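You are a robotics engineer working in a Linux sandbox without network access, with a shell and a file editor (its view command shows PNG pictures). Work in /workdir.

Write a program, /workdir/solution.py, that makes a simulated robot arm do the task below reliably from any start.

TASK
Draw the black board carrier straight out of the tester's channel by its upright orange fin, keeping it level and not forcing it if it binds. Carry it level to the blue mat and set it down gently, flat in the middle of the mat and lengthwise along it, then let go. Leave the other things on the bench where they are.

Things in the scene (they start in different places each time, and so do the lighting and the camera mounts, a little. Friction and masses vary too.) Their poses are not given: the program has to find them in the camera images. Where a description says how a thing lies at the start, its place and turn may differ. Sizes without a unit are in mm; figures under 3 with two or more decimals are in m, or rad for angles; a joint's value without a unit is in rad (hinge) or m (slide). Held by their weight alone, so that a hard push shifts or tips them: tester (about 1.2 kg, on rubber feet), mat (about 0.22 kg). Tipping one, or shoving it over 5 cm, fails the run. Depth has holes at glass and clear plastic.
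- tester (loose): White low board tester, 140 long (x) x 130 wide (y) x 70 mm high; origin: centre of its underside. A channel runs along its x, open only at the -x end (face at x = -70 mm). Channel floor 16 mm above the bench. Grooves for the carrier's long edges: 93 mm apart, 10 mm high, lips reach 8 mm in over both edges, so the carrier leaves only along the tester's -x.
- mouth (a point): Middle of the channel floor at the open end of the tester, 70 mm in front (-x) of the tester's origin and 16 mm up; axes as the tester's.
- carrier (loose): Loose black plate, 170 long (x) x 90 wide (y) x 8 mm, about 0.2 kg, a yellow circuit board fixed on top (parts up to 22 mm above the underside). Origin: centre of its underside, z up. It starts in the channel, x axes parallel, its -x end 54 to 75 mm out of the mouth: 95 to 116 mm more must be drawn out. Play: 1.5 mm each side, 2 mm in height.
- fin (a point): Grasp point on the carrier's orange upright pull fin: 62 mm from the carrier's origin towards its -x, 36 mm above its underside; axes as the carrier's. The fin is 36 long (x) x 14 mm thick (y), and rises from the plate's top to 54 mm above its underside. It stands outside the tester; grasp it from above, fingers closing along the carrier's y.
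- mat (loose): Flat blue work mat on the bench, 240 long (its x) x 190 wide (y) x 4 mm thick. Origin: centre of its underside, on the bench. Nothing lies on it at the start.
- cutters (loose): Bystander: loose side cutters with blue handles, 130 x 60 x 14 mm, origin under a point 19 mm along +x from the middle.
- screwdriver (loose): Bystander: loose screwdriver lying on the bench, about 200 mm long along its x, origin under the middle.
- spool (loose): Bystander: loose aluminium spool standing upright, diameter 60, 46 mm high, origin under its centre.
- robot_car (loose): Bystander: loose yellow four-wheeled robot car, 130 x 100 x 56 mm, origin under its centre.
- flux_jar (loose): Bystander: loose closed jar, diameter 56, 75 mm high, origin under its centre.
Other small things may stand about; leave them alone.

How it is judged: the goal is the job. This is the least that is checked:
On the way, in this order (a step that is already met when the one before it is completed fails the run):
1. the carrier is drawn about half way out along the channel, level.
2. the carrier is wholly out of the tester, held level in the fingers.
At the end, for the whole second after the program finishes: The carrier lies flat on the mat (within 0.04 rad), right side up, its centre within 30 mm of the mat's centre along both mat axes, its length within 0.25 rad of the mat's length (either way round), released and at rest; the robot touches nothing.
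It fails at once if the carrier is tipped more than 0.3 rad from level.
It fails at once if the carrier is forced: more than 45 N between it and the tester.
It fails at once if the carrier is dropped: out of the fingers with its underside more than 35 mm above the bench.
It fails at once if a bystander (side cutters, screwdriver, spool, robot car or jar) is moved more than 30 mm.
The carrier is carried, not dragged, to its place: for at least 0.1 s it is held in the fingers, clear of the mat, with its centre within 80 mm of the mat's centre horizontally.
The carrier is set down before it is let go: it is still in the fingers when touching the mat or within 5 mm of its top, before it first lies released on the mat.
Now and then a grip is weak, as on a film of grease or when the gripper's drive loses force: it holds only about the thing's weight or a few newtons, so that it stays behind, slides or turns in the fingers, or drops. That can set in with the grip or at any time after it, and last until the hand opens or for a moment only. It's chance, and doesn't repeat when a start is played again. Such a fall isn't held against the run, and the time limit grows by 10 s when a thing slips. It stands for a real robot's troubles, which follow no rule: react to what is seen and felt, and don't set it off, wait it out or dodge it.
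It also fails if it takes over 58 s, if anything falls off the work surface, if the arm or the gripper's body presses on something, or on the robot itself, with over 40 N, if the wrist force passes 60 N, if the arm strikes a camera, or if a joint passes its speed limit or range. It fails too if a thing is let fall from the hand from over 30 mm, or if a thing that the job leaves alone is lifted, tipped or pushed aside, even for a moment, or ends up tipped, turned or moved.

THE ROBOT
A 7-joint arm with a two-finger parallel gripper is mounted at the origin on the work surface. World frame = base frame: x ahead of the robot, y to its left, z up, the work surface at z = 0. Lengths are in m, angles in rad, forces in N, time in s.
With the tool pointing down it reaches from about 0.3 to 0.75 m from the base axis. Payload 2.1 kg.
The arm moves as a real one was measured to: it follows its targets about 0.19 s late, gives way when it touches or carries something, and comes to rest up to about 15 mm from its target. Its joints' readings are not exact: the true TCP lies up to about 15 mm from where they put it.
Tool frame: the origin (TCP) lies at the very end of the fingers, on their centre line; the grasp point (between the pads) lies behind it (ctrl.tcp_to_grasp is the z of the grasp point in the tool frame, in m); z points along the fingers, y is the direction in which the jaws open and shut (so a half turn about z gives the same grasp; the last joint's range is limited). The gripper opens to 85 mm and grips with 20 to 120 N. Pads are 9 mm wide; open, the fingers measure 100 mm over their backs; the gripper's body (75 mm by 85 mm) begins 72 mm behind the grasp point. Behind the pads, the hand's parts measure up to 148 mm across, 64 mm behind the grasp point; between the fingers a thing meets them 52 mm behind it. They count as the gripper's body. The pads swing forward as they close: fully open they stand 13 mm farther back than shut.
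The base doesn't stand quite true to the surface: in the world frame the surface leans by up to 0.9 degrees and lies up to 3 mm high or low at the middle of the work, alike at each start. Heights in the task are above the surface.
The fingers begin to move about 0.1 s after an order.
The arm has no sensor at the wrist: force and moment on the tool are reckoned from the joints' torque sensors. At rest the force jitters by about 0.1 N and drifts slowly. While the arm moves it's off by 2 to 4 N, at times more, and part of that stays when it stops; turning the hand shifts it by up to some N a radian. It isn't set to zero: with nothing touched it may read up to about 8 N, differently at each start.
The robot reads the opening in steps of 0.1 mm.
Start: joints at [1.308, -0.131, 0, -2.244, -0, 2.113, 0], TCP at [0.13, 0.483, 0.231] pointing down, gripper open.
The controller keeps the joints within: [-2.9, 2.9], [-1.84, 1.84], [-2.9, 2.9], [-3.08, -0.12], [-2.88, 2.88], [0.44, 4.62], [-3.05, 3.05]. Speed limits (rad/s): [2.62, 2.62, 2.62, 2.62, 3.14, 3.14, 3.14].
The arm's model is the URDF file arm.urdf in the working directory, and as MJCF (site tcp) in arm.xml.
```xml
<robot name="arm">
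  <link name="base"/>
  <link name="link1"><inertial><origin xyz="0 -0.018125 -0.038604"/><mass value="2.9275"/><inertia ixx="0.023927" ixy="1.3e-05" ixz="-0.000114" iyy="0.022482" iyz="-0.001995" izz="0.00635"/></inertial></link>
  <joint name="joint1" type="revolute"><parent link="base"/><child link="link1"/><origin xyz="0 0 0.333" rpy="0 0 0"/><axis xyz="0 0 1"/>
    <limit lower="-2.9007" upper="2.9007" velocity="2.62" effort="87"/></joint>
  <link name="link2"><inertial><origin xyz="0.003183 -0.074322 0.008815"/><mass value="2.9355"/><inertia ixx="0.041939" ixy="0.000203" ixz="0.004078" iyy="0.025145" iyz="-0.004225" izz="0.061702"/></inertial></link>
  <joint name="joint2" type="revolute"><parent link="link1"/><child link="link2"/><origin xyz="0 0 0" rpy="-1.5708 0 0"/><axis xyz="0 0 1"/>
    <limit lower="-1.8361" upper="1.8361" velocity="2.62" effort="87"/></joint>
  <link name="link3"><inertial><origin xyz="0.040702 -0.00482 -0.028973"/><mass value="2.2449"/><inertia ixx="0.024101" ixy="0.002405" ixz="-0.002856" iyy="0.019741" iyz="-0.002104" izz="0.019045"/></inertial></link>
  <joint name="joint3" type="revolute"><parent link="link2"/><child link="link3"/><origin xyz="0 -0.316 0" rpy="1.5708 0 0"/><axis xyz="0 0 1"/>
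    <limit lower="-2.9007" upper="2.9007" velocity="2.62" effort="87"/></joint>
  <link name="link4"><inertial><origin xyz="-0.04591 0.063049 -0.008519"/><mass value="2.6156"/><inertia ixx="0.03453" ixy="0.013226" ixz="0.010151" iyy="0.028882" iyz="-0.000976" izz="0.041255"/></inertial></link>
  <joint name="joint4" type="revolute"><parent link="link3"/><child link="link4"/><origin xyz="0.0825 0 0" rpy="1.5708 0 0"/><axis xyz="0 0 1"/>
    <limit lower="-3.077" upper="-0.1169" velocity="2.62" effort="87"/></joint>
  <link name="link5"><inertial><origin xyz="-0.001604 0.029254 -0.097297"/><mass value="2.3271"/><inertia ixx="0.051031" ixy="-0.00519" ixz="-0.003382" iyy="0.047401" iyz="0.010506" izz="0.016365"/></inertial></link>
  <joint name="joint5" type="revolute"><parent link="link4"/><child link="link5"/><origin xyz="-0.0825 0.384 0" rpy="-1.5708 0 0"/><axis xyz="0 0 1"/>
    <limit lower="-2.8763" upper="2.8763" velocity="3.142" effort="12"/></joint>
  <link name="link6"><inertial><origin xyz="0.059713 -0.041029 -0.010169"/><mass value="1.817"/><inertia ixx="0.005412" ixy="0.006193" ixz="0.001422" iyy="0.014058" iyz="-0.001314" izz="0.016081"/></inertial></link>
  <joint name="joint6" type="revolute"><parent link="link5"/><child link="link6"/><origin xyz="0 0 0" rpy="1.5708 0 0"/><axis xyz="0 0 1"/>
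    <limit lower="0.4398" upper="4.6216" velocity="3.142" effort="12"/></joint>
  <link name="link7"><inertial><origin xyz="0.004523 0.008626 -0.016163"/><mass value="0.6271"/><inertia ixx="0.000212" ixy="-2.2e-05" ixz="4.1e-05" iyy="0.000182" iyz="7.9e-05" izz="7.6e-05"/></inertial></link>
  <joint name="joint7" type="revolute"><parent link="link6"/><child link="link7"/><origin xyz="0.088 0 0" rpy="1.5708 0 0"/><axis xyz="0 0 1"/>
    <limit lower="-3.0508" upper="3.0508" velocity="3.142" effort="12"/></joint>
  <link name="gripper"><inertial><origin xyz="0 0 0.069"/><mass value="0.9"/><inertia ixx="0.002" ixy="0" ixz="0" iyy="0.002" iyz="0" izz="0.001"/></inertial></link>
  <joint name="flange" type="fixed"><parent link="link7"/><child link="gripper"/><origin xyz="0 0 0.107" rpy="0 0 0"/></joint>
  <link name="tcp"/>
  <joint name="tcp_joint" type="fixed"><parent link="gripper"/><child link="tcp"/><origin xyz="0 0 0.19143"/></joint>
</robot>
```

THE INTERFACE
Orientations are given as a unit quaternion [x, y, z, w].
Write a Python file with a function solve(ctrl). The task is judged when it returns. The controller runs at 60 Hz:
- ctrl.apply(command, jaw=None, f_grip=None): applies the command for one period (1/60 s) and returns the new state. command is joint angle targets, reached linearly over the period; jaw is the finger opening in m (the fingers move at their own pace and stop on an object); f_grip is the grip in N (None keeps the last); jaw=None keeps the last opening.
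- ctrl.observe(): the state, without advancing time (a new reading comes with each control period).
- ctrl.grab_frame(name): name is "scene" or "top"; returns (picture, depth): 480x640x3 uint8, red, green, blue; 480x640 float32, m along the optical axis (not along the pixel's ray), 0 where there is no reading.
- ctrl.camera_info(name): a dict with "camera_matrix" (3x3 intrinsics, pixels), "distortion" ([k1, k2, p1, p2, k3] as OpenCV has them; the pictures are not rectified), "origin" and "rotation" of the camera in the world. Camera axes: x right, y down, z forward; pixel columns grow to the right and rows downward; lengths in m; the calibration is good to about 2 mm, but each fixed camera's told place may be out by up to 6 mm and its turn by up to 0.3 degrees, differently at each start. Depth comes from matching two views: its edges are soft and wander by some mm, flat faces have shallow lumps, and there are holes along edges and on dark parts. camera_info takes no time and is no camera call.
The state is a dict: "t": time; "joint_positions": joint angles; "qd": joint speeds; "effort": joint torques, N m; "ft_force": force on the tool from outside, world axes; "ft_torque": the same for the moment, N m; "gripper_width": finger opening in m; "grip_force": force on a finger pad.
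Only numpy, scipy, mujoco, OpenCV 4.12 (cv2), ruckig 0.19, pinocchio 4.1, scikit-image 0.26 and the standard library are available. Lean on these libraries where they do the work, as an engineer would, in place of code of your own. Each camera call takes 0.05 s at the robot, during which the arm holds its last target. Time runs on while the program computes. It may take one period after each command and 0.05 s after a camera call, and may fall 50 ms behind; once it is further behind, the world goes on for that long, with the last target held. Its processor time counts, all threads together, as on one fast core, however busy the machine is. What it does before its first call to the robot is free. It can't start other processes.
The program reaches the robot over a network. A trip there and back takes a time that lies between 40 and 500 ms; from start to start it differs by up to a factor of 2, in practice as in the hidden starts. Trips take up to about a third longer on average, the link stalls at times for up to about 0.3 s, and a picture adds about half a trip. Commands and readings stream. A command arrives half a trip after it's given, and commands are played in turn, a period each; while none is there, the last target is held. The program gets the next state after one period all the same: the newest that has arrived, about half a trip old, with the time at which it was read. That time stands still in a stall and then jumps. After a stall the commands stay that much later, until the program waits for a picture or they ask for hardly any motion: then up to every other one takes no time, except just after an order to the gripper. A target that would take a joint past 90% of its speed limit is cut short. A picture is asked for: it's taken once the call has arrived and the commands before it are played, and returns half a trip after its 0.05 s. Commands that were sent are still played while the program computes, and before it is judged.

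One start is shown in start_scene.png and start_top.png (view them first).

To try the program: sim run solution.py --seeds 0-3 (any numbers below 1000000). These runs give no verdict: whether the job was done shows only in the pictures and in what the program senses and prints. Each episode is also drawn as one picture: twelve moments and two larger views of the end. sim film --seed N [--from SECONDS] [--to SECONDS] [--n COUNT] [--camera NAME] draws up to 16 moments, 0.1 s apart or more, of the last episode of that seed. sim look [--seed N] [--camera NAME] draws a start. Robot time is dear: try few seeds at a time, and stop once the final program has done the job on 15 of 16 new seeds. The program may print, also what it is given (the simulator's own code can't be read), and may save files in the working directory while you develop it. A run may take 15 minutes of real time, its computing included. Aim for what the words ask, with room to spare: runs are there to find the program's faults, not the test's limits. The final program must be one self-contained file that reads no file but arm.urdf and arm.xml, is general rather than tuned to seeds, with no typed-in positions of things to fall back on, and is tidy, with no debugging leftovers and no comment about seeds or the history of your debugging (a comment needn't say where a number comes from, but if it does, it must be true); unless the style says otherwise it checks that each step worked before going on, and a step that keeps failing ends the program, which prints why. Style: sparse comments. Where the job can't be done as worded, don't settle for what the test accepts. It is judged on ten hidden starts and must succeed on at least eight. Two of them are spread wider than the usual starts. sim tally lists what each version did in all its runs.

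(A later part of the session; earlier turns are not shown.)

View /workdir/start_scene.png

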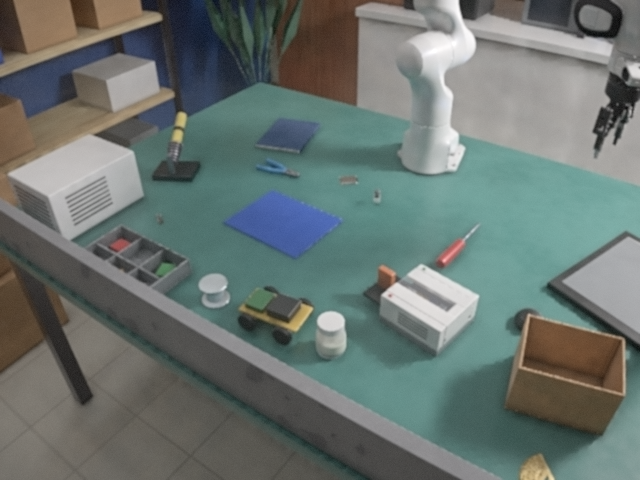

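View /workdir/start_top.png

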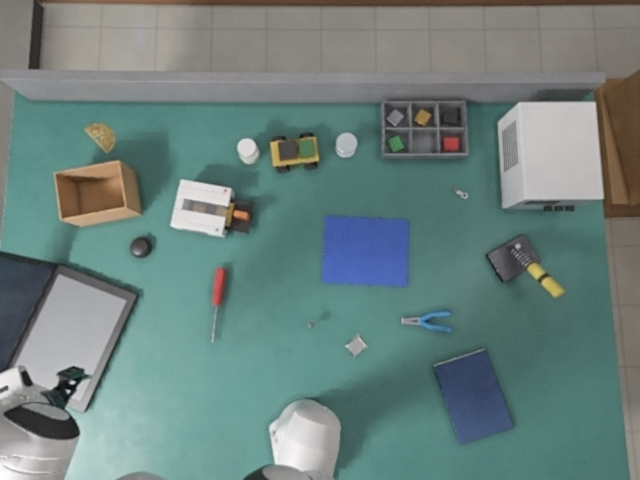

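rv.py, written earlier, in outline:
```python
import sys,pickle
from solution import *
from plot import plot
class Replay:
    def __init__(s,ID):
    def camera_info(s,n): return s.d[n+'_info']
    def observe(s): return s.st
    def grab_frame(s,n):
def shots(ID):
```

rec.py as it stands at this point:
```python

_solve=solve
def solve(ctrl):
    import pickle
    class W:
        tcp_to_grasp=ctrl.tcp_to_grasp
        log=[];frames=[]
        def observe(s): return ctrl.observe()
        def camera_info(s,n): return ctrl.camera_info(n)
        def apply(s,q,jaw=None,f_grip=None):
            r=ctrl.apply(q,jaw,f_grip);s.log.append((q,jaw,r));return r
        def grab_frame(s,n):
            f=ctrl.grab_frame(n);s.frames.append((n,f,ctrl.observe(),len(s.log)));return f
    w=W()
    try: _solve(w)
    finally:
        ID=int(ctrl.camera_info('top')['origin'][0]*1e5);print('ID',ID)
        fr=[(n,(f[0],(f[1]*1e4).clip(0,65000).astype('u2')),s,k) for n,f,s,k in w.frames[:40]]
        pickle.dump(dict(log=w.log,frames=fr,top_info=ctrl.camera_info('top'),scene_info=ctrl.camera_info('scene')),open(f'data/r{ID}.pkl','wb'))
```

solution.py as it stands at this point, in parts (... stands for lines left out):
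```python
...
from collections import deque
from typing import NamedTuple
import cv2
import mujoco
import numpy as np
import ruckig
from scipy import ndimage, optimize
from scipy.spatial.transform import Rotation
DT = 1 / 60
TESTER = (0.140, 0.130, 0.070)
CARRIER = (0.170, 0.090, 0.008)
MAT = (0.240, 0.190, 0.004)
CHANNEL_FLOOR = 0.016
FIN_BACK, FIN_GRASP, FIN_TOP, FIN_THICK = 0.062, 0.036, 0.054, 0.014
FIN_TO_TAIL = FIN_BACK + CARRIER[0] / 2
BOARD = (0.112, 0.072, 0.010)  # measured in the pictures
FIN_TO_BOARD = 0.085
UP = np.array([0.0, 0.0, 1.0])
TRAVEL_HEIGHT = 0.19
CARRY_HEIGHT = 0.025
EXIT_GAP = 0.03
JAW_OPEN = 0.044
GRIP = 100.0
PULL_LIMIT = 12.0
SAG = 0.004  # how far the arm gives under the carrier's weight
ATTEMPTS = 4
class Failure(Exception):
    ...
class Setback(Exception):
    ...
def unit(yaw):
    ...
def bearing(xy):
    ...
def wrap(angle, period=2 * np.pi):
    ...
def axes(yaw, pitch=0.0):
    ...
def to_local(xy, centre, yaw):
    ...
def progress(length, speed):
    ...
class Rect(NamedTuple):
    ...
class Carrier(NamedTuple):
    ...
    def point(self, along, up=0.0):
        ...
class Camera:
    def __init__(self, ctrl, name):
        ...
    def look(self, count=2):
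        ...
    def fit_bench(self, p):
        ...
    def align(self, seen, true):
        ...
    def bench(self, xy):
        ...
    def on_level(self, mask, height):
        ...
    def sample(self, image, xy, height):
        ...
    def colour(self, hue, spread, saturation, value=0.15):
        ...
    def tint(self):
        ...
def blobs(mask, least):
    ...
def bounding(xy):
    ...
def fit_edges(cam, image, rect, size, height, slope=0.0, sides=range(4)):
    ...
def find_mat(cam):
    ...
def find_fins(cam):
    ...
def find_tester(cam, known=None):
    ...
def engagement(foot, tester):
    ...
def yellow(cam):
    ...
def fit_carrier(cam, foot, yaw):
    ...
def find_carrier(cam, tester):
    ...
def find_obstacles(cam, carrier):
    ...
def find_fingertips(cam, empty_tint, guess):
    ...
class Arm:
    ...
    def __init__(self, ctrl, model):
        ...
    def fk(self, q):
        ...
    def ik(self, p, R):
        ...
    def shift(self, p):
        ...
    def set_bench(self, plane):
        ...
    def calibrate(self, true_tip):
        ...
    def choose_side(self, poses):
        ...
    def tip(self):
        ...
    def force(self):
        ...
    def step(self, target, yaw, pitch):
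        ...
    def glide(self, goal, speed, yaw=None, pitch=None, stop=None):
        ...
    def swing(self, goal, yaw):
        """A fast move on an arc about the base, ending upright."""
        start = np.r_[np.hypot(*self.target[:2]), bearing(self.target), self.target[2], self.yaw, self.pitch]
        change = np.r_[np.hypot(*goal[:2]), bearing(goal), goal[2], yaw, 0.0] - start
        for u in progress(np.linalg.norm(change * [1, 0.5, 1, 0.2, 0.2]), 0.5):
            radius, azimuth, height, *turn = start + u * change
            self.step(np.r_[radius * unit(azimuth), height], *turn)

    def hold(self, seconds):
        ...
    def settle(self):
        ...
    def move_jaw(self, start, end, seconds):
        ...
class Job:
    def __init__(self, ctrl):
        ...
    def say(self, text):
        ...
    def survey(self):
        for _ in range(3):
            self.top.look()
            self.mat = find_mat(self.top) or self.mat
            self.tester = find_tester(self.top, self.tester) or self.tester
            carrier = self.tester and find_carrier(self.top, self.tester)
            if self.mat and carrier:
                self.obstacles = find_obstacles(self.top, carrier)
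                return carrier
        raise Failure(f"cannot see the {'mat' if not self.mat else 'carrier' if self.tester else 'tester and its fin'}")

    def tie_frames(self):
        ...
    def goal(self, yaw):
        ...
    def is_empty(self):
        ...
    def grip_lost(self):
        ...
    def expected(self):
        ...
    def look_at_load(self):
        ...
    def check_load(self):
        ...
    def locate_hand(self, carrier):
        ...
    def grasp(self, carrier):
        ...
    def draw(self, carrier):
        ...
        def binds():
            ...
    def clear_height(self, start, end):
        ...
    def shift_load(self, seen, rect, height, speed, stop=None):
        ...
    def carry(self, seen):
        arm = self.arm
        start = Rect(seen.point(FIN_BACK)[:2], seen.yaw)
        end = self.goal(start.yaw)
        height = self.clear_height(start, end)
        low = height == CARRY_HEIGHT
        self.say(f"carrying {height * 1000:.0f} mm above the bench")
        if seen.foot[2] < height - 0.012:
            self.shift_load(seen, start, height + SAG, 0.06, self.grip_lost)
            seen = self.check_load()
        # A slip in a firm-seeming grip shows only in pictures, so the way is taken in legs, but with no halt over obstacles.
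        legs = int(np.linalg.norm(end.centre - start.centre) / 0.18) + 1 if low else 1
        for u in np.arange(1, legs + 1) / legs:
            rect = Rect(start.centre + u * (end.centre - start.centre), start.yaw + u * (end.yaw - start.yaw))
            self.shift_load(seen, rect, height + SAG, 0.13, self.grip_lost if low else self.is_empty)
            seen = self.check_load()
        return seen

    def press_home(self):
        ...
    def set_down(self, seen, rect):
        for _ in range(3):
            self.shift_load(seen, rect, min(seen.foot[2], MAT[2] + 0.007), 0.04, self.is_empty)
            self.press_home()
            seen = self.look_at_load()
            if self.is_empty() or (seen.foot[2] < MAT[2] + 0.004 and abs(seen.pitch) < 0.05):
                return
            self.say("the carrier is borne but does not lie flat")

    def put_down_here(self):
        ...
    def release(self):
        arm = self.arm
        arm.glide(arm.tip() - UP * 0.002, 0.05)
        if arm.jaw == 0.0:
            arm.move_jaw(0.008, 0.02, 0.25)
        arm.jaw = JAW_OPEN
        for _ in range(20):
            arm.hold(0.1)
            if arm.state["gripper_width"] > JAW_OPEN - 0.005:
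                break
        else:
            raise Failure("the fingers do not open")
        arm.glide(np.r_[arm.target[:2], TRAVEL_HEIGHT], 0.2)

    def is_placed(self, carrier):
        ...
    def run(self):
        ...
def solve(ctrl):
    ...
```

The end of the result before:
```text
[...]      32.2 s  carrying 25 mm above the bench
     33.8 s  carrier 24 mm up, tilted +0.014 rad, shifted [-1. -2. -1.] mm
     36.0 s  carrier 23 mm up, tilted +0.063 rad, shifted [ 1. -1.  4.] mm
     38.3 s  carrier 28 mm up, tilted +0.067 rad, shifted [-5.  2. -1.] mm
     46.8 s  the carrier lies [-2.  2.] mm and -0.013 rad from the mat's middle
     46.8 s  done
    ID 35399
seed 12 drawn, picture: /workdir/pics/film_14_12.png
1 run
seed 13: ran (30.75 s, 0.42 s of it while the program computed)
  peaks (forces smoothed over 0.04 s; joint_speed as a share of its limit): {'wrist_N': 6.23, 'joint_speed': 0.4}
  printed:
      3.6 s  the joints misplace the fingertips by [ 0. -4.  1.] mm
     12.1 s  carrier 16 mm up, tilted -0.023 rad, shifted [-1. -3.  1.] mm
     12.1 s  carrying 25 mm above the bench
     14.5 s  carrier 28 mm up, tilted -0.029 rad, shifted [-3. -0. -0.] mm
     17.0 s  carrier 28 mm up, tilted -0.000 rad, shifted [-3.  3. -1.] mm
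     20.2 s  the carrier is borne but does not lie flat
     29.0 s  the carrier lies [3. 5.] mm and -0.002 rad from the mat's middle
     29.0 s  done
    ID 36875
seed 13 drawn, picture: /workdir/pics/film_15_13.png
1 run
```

```bash
cd /workdir; python3 rv.py 36875; cp p.png p2.png; python3 rv.py 35399; python3 -c "
import cv2,numpy as np
a=cv2.imread('p.png');b=cv2.imread('p2.png');cv2.imwrite('p.png',np.vstack([a[:170],a[340:850],a[1020:],b[:170],b[680:850],b[1020:]]))"
```

View /workdir/d.png

View /workdir/p.png

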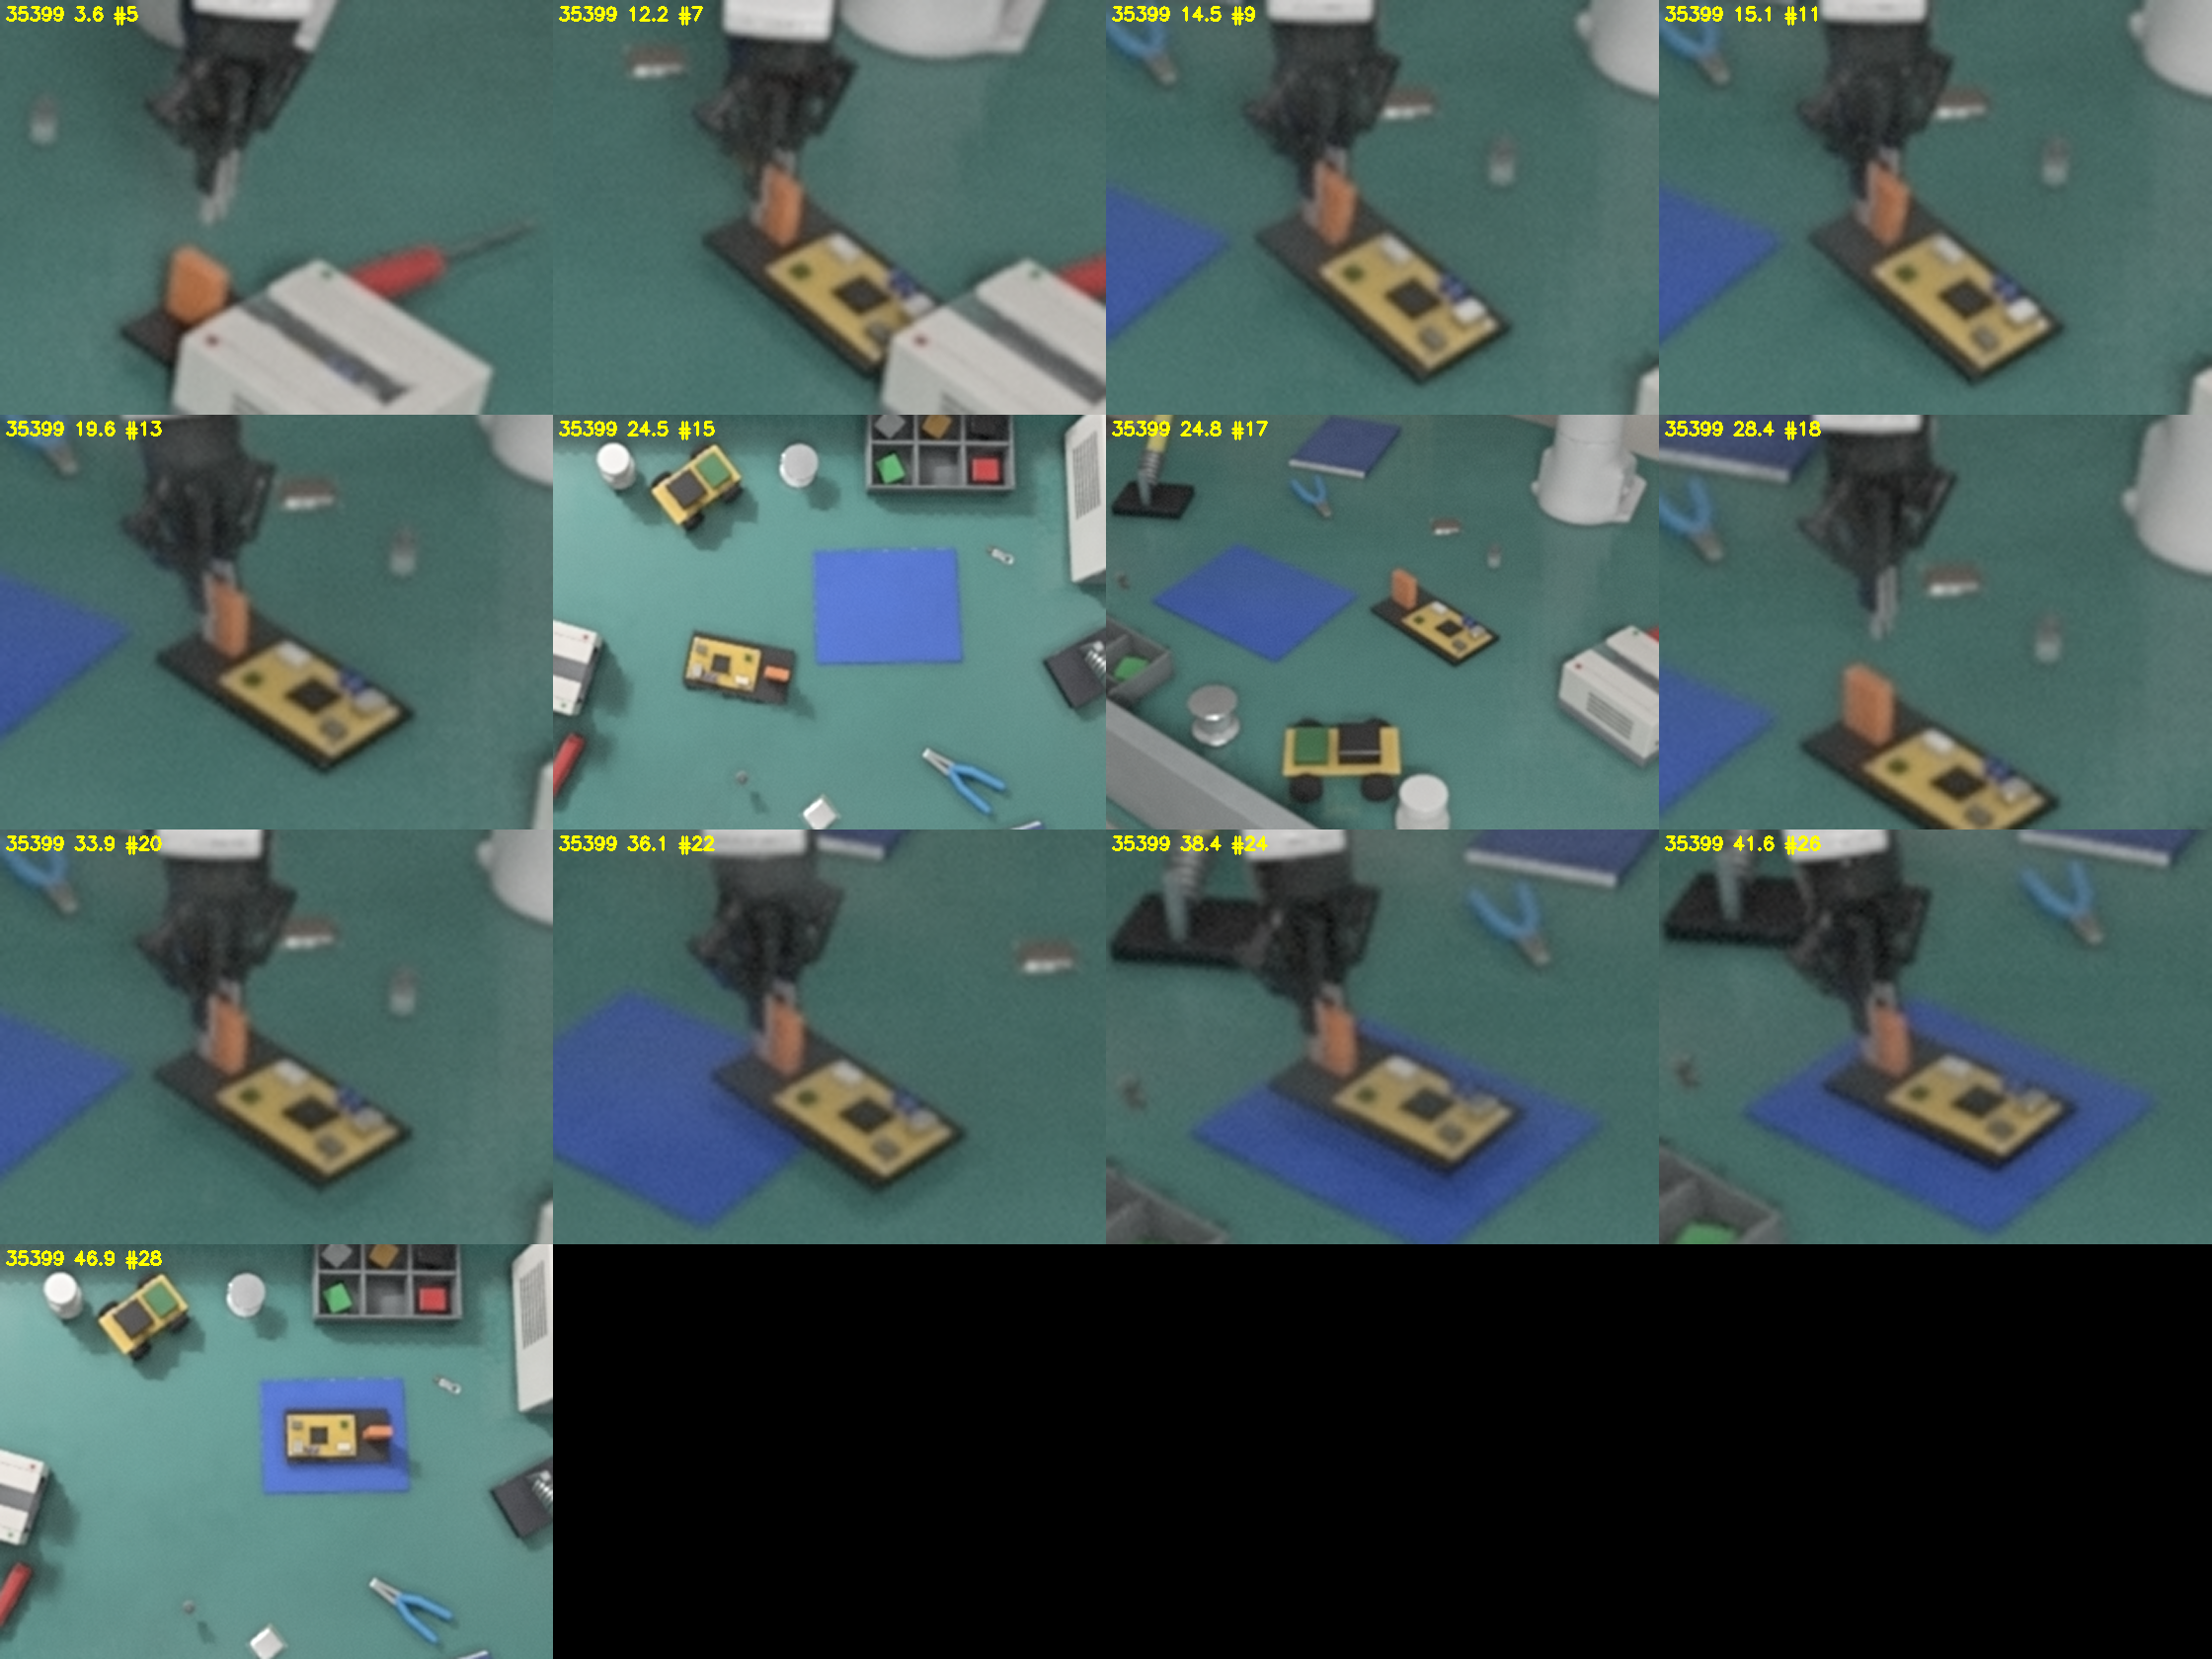

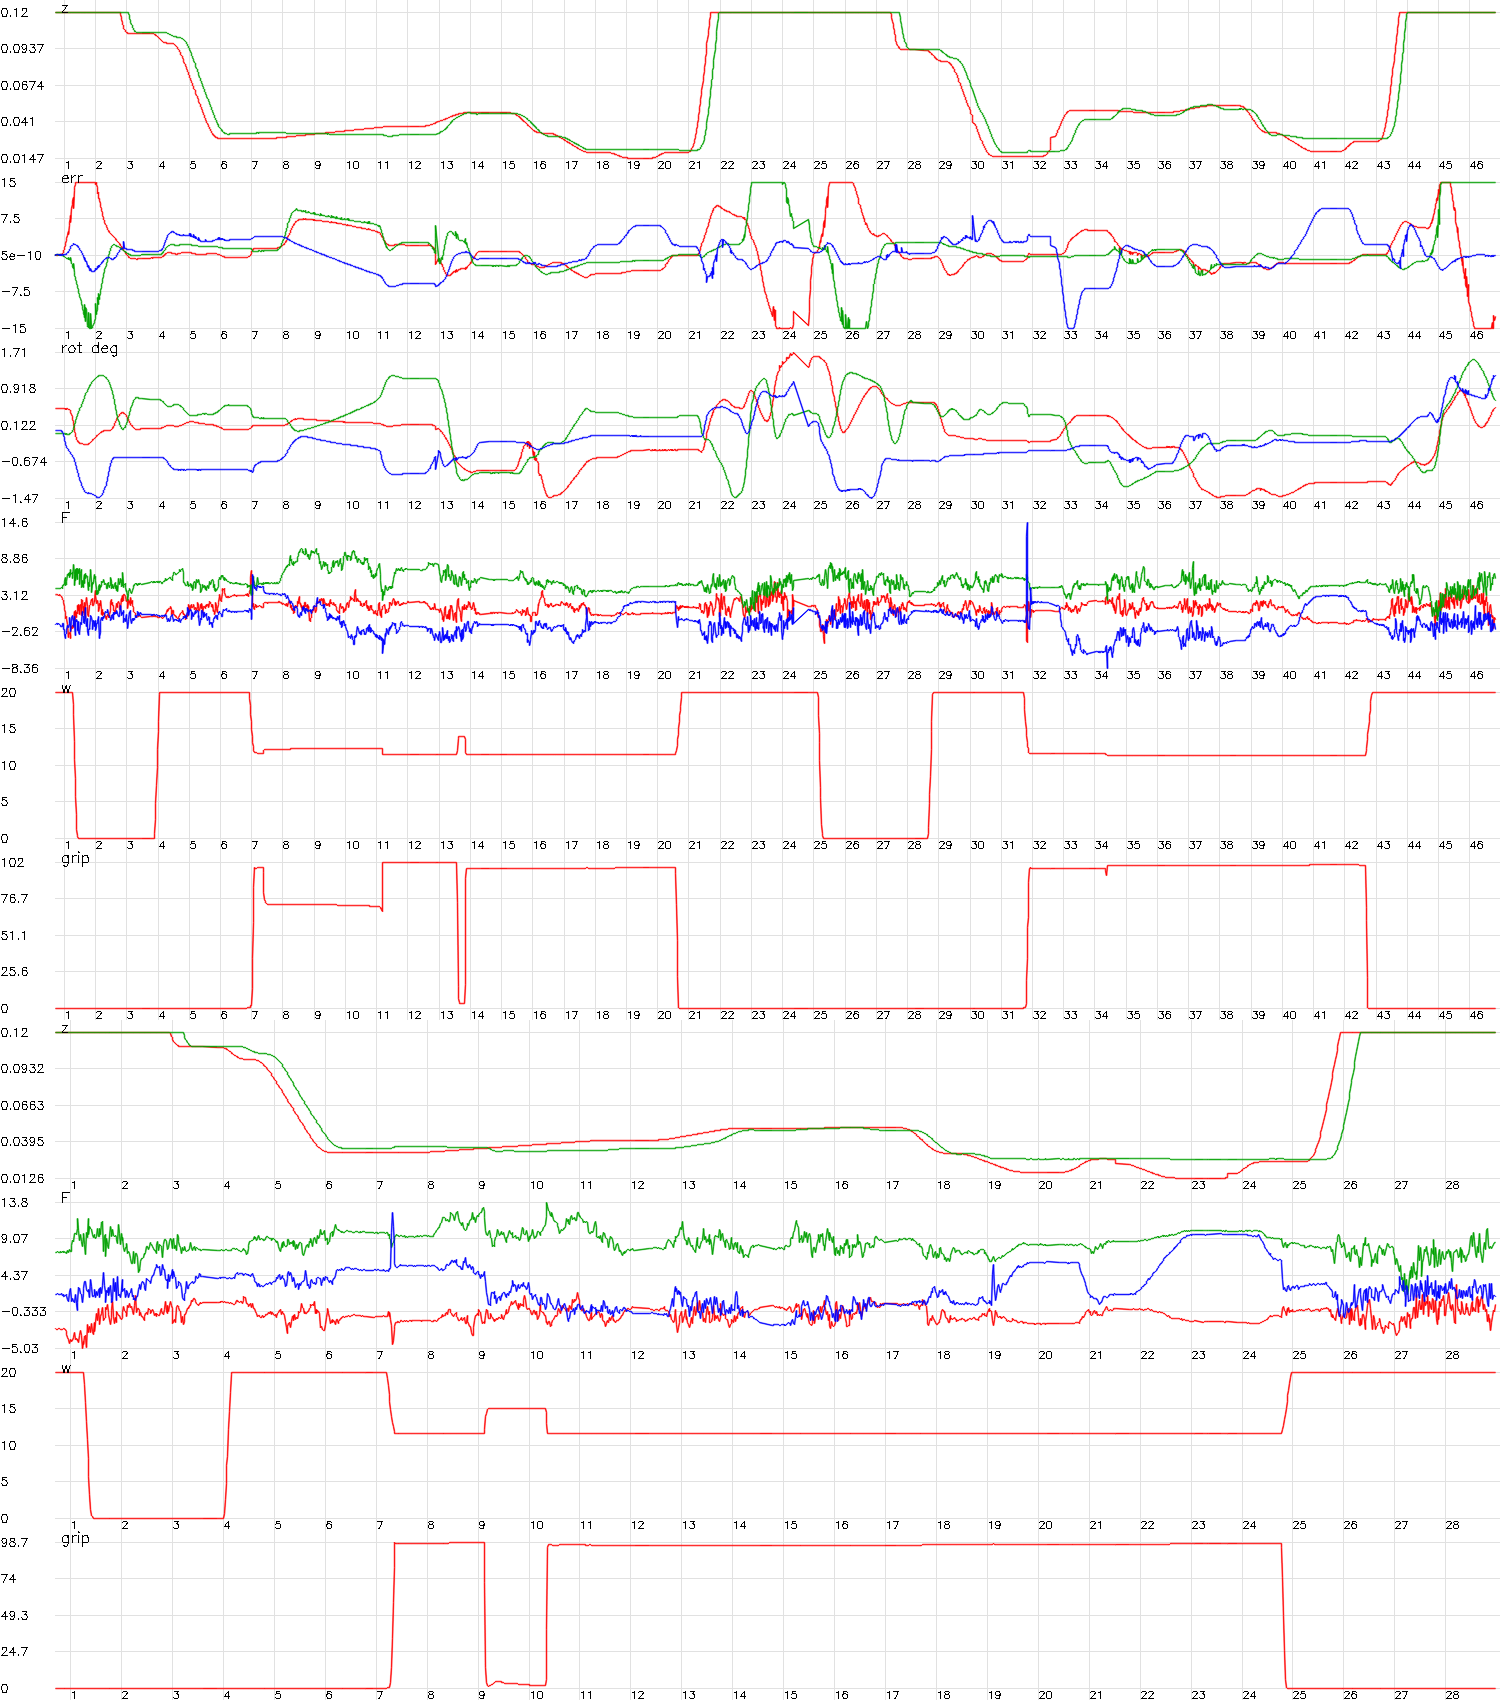

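```bash
cd /workdir; python3 - <<'E'
s=open('solution.py').read()
def rep(a,b):
    global s
    assert s.count(a)==1,a
    s=s.replace(a,b)
rep("[1, 0.5, 1, 0.2, 0.2]), 0.5)","[1, 0.5, 1, 0.25, 0.25]), 0.7)")
rep("arm.glide(arm.tip() - UP * 0.002, 0.05)","arm.glide(arm.tip() - UP * 0.002, 0.25)")
rep("/ 0.18) + 1","/ 0.22) + 1")
rep('''        for _ in range(3):
            self.shift_load(seen, rect, min(seen.foot[2], MAT[2] + 0.007), 0.04, self.is_empty)''','''        ends = rect.centre + np.outer([-0.5, 0.5], CARRIER[0] * unit(rect.yaw))
        support = MAT[2] * (abs(to_local(ends, *self.mat)) < np.array(MAT[:2]) / 2).all(1).any()
        for _ in range(3):
            self.shift_load(seen, rect, min(seen.foot[2], support + 0.007), 0.05, self.is_empty)''')
rep("seen.foot[2] < MAT[2] + 0.004 and abs(seen.pitch) < 0.05","seen.foot[2] < support + 0.004 and abs(seen.pitch) < 0.06")
rep('''self.say("the carrier is borne but does not lie flat")''','''self.say(f"borne but not flat: {seen.foot[2] * 1000:.0f} mm up, tilted {seen.pitch:+.3f} rad")''')
rep("arm.glide(np.r_[arm.target[:2], TRAVEL_HEIGHT], 0.2)","arm.glide(np.r_[arm.target[:2], TRAVEL_HEIGHT], 0.25)")
open('solution.py','w').write(s)
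s=open('rec.py').read()
s=s.replace("print('ID',ID)","g=np.array([(l[2]['t'],l[2]['grip_force'],l[2]['gripper_width']) for l in w.log if l[1]==0 and l[2]['gripper_width']>.005 and l[2]['gripper_width']<.016]);k=np.flatnonzero(abs(np.diff(g[:,1]))>2);print('ID',ID,[(round(float(g[i+1,0]),2),int(g[i+1,1])) for i in k][3:])")
open('rec.py','w').write(s)
E
cat solution.py rec.py > exp.py; sim run exp.py --seeds 14-21 | grep -v -e drawn -e printed
```

```text
seed 14: ran (27.17 s, 0.35 s of it while the program computed)
  peaks (forces smoothed over 0.04 s; joint_speed as a share of its limit): {'wrist_N': 3.96, 'joint_speed': 0.57}
      3.4 s  the joints misplace the fingertips by [ 5. -8.  1.] mm
     12.3 s  carrier 16 mm up, tilted +0.002 rad, shifted [-2. -7.  2.] mm
     12.3 s  carrying 25 mm above the bench
     15.1 s  carrier 22 mm up, tilted -0.015 rad, shifted [-1.  1. -0.] mm
     17.9 s  carrier 23 mm up, tilted -0.003 rad, shifted [-2.  3. -1.] mm
     25.5 s  the carrier lies [ 5. -0.] mm and -0.000 rad from the mat's middle
     25.5 s  done
    ID 36557 []
seed 15: ran (24.23 s, 0.4 s of it while the program computed)
  peaks (forces smoothed over 0.04 s; joint_speed as a share of its limit): {'wrist_N': 5.88, 'joint_speed': 0.57}
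      3.5 s  the joints misplace the fingertips by [ 7. -6.  4.] mm
     12.3 s  carrier 15 mm up, tilted -0.029 rad, shifted [-2. -2.  1.] mm
     12.3 s  carrying 25 mm above the bench
     15.3 s  carrier 25 mm up, tilted -0.013 rad, shifted [-3.  2.  2.] mm
     22.6 s  the carrier lies [6. 4.] mm and +0.016 rad from the mat's middle
     22.6 s  done
    ID 34187 []
seed 16: ran (26.64 s, 0.39 s of it while the program computed)
  peaks (forces smoothed over 0.04 s; joint_speed as a share of its limit): {'wrist_N': 4.81, 'joint_speed': 0.56}
      3.5 s  the joints misplace the fingertips by [6. 5. 7.] mm
     12.3 s  carrier 15 mm up, tilted -0.009 rad, shifted [-5. -6.  2.] mm
     12.3 s  carrying 25 mm above the bench
     14.9 s  carrier 23 mm up, tilted -0.027 rad, shifted [-4. -0. -1.] mm
     17.5 s  carrier 25 mm up, tilted -0.022 rad, shifted [-2.  0.  2.] mm
     24.9 s  the carrier lies [7. 4.] mm and +0.018 rad from the mat's middle
     24.9 s  done
    ID 34535 []
seed 17: ran (26.4 s, 0.44 s of it while the program computed)
  peaks (forces smoothed over 0.04 s; joint_speed as a share of its limit): {'wrist_N': 4.19, 'joint_speed': 0.55}
      3.4 s  the joints misplace the fingertips by [10. -8.  1.] mm
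     12.1 s  carrier 13 mm up, tilted -0.025 rad, shifted [-1. -6.  3.] mm
     12.1 s  carrying 25 mm above the bench
     14.6 s  carrier 25 mm up, tilted -0.032 rad, shifted [-2. -1.  2.] mm
     17.1 s  carrier 30 mm up, tilted +0.038 rad, shifted [-6.  7. -3.] mm
     24.7 s  the carrier lies [3. 6.] mm and +0.007 rad from the mat's middle
     24.7 s  done
    ID 37240 []
seed 18: ran (28.55 s, 0.34 s of it while the program computed)
  peaks (forces smoothed over 0.04 s; joint_speed as a share of its limit): {'wrist_N': 6.09, 'joint_speed': 0.56}
      3.4 s  the joints misplace the fingertips by [ 0. -4.  3.] mm
     12.3 s  carrier 17 mm up, tilted +0.012 rad, shifted [-5. -4. -1.] mm
     12.3 s  carrying 25 mm above the bench
     14.7 s  carrier 25 mm up, tilted -0.040 rad, shifted [-3. -3.  2.] mm
     17.1 s  carrier 31 mm up, tilted +0.019 rad, shifted [-7.  7. -4.] mm
     19.4 s  carrier 23 mm up, tilted +0.004 rad, shifted [-2.  1.  4.] mm
     26.9 s  the carrier lies [3. 4.] mm and -0.024 rad from the mat's middle
     26.9 s  done
    ID 35510 []
seed 19: ran (24.02 s, 0.39 s of it while the program computed)
  peaks (forces smoothed over 0.04 s; joint_speed as a share of its limit): {'wrist_N': 5.48, 'joint_speed': 0.56}
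      3.5 s  the joints misplace the fingertips by [ 2. -8.  2.] mm
     12.2 s  carrier 15 mm up, tilted -0.024 rad, shifted [-0. -3.  2.] mm
     12.2 s  carrying 25 mm above the bench
     15.0 s  carrier 28 mm up, tilted -0.019 rad, shifted [-5.  1.  0.] mm
     22.3 s  the carrier lies [7. 5.] mm and -0.001 rad from the mat's middle
     22.3 s  done
    ID 36800 []
seed 20: ran (25.36 s, 0.4 s of it while the program computed)
  peaks (forces smoothed over 0.04 s; joint_speed as a share of its limit): {'wrist_N': 4.69, 'joint_speed': 0.56}
      3.6 s  the joints misplace the fingertips by [ 7.  0. -0.] mm
     12.2 s  carrier 12 mm up, tilted +0.027 rad, shifted [ 1. -4.  4.] mm
     12.2 s  carrying 25 mm above the bench
     13.7 s  carrier 22 mm up, tilted +0.019 rad, shifted [ 0. -0.  0.] mm
     16.2 s  carrier 27 mm up, tilted +0.049 rad, shifted [-5.  5. -5.] mm
     23.7 s  the carrier lies [0. 2.] mm and +0.000 rad from the mat's middle
     23.7 s  done
    ID 36683 [(7.48, 56), (7.5, 54), (7.52, 51), (11.37, 101)]
seed 21: ran (26.61 s, 0.4 s of it while the program computed)
  peaks (forces smoothed over 0.04 s; joint_speed as a share of its limit): {'wrist_N': 5.83, 'joint_speed': 0.56}
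      3.5 s  the joints misplace the fingertips by [ 3. -7.  0.] mm
     12.4 s  carrier 14 mm up, tilted -0.037 rad, shifted [-0. -2.  3.] mm
     12.4 s  carrying 25 mm above the bench
     15.0 s  carrier 31 mm up, tilted +0.003 rad, shifted [-5.  4. -3.] mm
     17.5 s  carrier 22 mm up, tilted -0.014 rad, shifted [ 0. -1.  5.] mm
     24.9 s  the carrier lies [8. 4.] mm and +0.015 rad from the mat's middle
     24.9 s  done
    ID 36622 []
8 run
```

```bash
cd /workdir; python3 - <<'E'
from rv import *
for ID,w in((36683,[(7.0,7.6),(11.2,11.5)]),(35399,[(34.2,34.45)])):
  r=Replay(ID);a=Arm(r,model)
  for lo,hi in w:
    for l in r.d['log']:
        s=l[2]
        if lo<s['t']<hi: print(round(s['t'],3),round(s['grip_force'],1),round(s['gripper_width']*1e3,1),s['ft_force'].round(1),s['ft_torque'].round(2),(a.fk(s['joint_positions'])[0]*1e3).round(1))
    print()
E
sim tally
```

```text
7.017 0.0 24.5 [ 3.2 -1.1  3.2] [-0.27 -0.52  0.04] [597.4  26.1  34.2]
7.033 0.0 23.4 [ 3.1 -1.2  3.2] [-0.27 -0.53  0.03] [597.4  26.1  34.2]
7.05 0.4 22.3 [ 3.3 -1.4  3. ] [-0.32 -0.67  0.02] [597.4  26.1  34.2]
7.067 0.0 21.3 [ 3.3 -1.6  3.2] [-0.29 -0.53  0.01] [597.5  26.1  34.2]
7.083 0.2 20.1 [ 3.5 -1.7  3. ] [-0.36 -0.61  0.02] [597.5  26.1  34.2]
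7.1 0.1 19.1 [ 3.2 -1.7  3.2] [-0.3  -0.55 -0.  ] [597.6  26.1  34.2]
7.117 0.2 18.1 [ 3.6 -1.8  3.3] [-0.37 -0.63 -0.  ] [597.6  26.1  34.2]
7.125 0.0 17.7 [ 3.3 -1.6  3.3] [-0.3  -0.55  0.  ] [597.6  26.1  34.2]
7.15 0.3 15.9 [ 3.4 -1.7  3. ] [-0.32 -0.63 -0.01] [597.7  26.1  34.3]
7.158 0.1 15.5 [ 3.2 -1.6  3.3] [-0.3  -0.54 -0.01] [597.7  26.1  34.3]
7.183 14.7 13.9 [ 1.8 -3.6  8.2] [-0.63 -0.53  0.11] [597.9  26.1  34.3]
7.192 20.2 13.7 [ 0.5 -2.2 10.4] [-0.26 -0.24  0.14] [598.   26.1  34.4]
7.217 59.0 12.6 [ 0.9 -2.1  7.3] [-0.08 -0.21  0.03] [598.5  26.   34.9]
7.225 65.9 12.3 [ 1.6 -1.6  5.4] [-0.1  -0.32  0.04] [598.6  26.1  35.1]
7.25 98.6 11.5 [ 1.4 -1.7  2.5] [-0.19 -0.16  0.02] [598.8  26.1  35.4]
7.267 97.6 11.5 [ 1.9 -1.9  2.6] [-0.19 -0.25 -0.01] [598.8  26.1  35.4]
7.283 97.8 11.5 [ 1.8 -1.9  2.9] [-0.14 -0.44 -0.01] [598.8  26.1  35.4]
7.3 97.8 11.5 [ 1.8 -1.9  3.1] [-0.15 -0.37  0.03] [598.8  26.1  35.4]
7.317 97.8 11.5 [ 1.5 -2.   2.6] [-0.21 -0.29 -0.01] [598.8  26.1  35.4]
7.333 97.8 11.5 [ 1.6 -2.   2.6] [-0.21 -0.27 -0.  ] [598.7  26.1  35.4]
7.35 97.8 11.5 [ 1.8 -1.9  2.8] [-0.17 -0.34  0.01] [598.7  26.1  35.4]
7.367 98.8 11.5 [ 0.  -2.2  4.1] [-0.25 -0.2  -0.03] [598.8  26.1  35.4]
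7.375 98.7 11.5 [ 0.2 -2.1  3.6] [-0.25 -0.29 -0.02] [598.8  26.1  35.4]
7.4 98.7 11.5 [ 0.3 -2.2  4. ] [-0.32 -0.32 -0.02] [598.9  26.1  35.4]
7.417 98.8 11.5 [ 0.3 -1.9  3.8] [-0.18 -0.32 -0.  ] [598.9  26.1  35.4]
7.433 98.8 11.5 [ 0.3 -2.3  3.9] [-0.33 -0.27 -0.01] [598.9  26.1  35.4]
7.45 82.8 12.0 [ 0.6 -1.8  2.6] [-0.25 -0.4  -0.02] [598.9  26.1  35.4]
7.458 66.5 12.3 [ 1.1 -1.4  2. ] [-0.16 -0.53 -0.01] [598.9  26.1  35.4]
7.483 56.4 12.6 [ 0.8 -1.4  2.3] [-0.16 -0.49 -0.03] [598.9  26.1  35.4]
7.5 54.3 12.6 [ 0.6 -1.2  1.8] [-0.12 -0.48 -0.03] [598.9  26.1  35.4]
7.517 51.8 12.7 [ 0.7 -1.4  1.8] [-0.21 -0.47 -0.02] [598.9  26.1  35.4]
7.533 51.3 12.7 [ 0.8 -1.3  1.8] [-0.12 -0.49 -0.02] [598.9  26.1  35.4]
7.55 50.8 12.7 [ 0.8 -1.1  1.6] [-0.1  -0.49 -0.03] [598.9  26.1  35.4]
7.567 50.5 12.7 [ 0.8 -1.3  1.6] [-0.17 -0.47 -0.02] [598.9  26.1  35.4]
7.583 50.4 12.7 [ 0.8 -1.3  1.4] [-0.14 -0.47 -0.02] [598.9  26.1  35.4]

11.217 49.5 12.7 [0.8 0.9 0.4] [ 0.21 -0.34  0.15] [593.8 -76.5  34.7]
11.225 49.5 12.7 [0.6 1.2 0.1] [ 0.23 -0.29  0.17] [593.7 -76.8  34.7]
11.25 49.5 12.7 [1.1 0.8 0.3] [ 0.17 -0.3   0.17] [593.6 -77.8  34.7]
11.267 49.5 12.7 [ 1.   1.  -0.3] [ 0.18 -0.23  0.19] [593.5 -78.5  34.7]
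11.283 49.4 12.7 [1.  1.9 0.6] [ 0.15 -0.25  0.3 ] [593.4 -79.1  34.7]
11.3 49.3 12.7 [1.3 1.3 1.1] [ 0.03 -0.19  0.28] [593.3 -79.8  34.7]
11.317 48.2 12.7 [1.9 0.4 1.6] [-0.12 -0.25  0.17] [593.2 -80.6  34.7]
11.325 47.9 12.7 [3.3 0.1 1.6] [-0.36 -0.46  0.2 ] [593.1 -81.   34.7]
11.342 47.4 12.7 [3.6 0.8 1.3] [-0.1  -0.61  0.13] [593.  -81.8  34.7]
11.367 101.3 11.4 [ 4.5 -0.1 -1.3] [-0.65 -0.34  0.31] [592.9 -83.1  34.7]
11.383 100.9 11.4 [ 3.4  0.3 -0.2] [-0.1 -0.3  0.2] [592.7 -84.1  34.7]
11.4 100.8 11.4 [ 3.9 -1.1 -0.9] [-0.34 -0.37  0.08] [592.6 -85.   34.7]
11.408 100.8 11.4 [ 3.6 -1.2 -0.4] [-0.3  -0.33  0.09] [592.5 -85.4  34.7]
11.433 100.8 11.4 [ 3.6 -0.8 -1.8] [-0.22 -0.27  0.1 ] [592.3 -86.8  34.7]
11.45 100.8 11.4 [ 2.5 -0.3 -2.2] [-0.17 -0.11  0.12] [592.2 -87.6  34.7]
11.467 100.8 11.4 [ 3.3 -0.5 -2.5] [-0.19 -0.17  0.12] [592.1 -88.4  34.7]
11.483 100.8 11.4 [ 3.9 -0.4 -2.4] [-0.18 -0.19  0.18] [592.  -89.2  34.7]

34.208 97.4 11.5 [ 2.1  4.7 -5.8] [-1.62 -0.03 -0.94] [443.8 -72.3  42.4]
34.225 97.4 11.5 [ 2.2  4.7 -5.8] [-1.61 -0.03 -0.94] [443.8 -72.3  42.4]
34.242 97.4 11.5 [ 2.1  4.8 -5.9] [-1.61 -0.02 -0.94] [443.8 -72.3  42.4]
34.258 97.4 11.5 [ 2.   4.7 -5.8] [-1.62 -0.02 -0.95] [443.8 -72.3  42.4]
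34.267 97.4 11.5 [ 2.1  4.7 -5.9] [-1.62 -0.03 -0.95] [443.8 -72.3  42.4]
34.283 97.4 11.5 [ 2.1  4.7 -5.9] [-1.63 -0.02 -0.94] [443.8 -72.3  42.4]
34.308 97.4 11.5 [ 2.1  4.8 -5.8] [-1.62 -0.04 -0.94] [443.8 -72.3  42.4]
34.325 97.4 11.5 [ 2.1  4.8 -5.8] [-1.62 -0.03 -0.94] [443.8 -72.3  42.4]
34.342 96.9 11.4 [ 1.6  5.1 -5.2] [-1.31  0.29 -0.92] [443.7 -72.3  42.4]
34.35 96.2 11.4 [ 2.6  5.2 -5.2] [-1.44  0.04 -1.  ] [443.7 -72.3  42.4]
34.375 93.1 11.4 [ 2.9  4.8 -4.8] [-1.43 -0.2  -0.97] [443.7 -72.3  42.4]
34.392 99.6 11.2 [ 2.2  2.3 -8.4] [-2.52  0.25 -0.83] [443.8 -72.3  42.4]
34.408 99.5 11.2 [ 1.7  4.8 -5.9] [-1.01 -0.03 -0.82] [443.7 -72.5  42.4]
34.425 99.5 11.2 [ 1.8  3.7 -5.9] [-1.39  0.01 -0.76] [443.6 -72.6  42.4]
34.442 99.5 11.2 [ 2.1  4.  -5.4] [-1.35  0.   -0.79] [443.7 -72.7  42.4]

version 1, grab.py: 2 runs, on seeds 0-1; peak wrist force 0 N, highest fall 0 mm, largest shift of a thing to be left alone 0 mm
version 2, exp.py: 2 runs, on seeds 1-2; peak wrist force 7 N, highest fall 0 mm, largest shift of a thing to be left alone 0 mm
version 3, exp.py: 2 runs, on seeds 3-4; peak wrist force 6 N, highest fall 0 mm, largest shift of a thing to be left alone 0 mm
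version 4, exp.py: 2 runs, on seeds 5-6; peak wrist force 5 N, highest fall 0 mm, largest shift of a thing to be left alone 0 mm
version 5, exp.py: 4 runs, on seeds 7-10; peak wrist force 6 N, highest fall 0 mm, largest shift of a thing to be left alone 0 mm
version 6, ia.py: 1 runs, on seeds 11; peak wrist force 6 N, highest fall 2 mm, largest shift of a thing to be left alone 0 mm
version 7, ib.py: 1 runs, on seeds 12; peak wrist force 8 N, highest fall 0 mm, largest shift of a thing to be left alone 0 mm
version 8, ic.py: 1 runs, on seeds 13; peak wrist force 6 N, highest fall 0 mm, largest shift of a thing to be left alone 0 mm
version 9, exp.py: 8 runs, on seeds 14-21; peak wrist force 6 N, highest fall 0 mm, largest shift of a thing to be left alone 0 mm
The program as it stands hasn't run.
```

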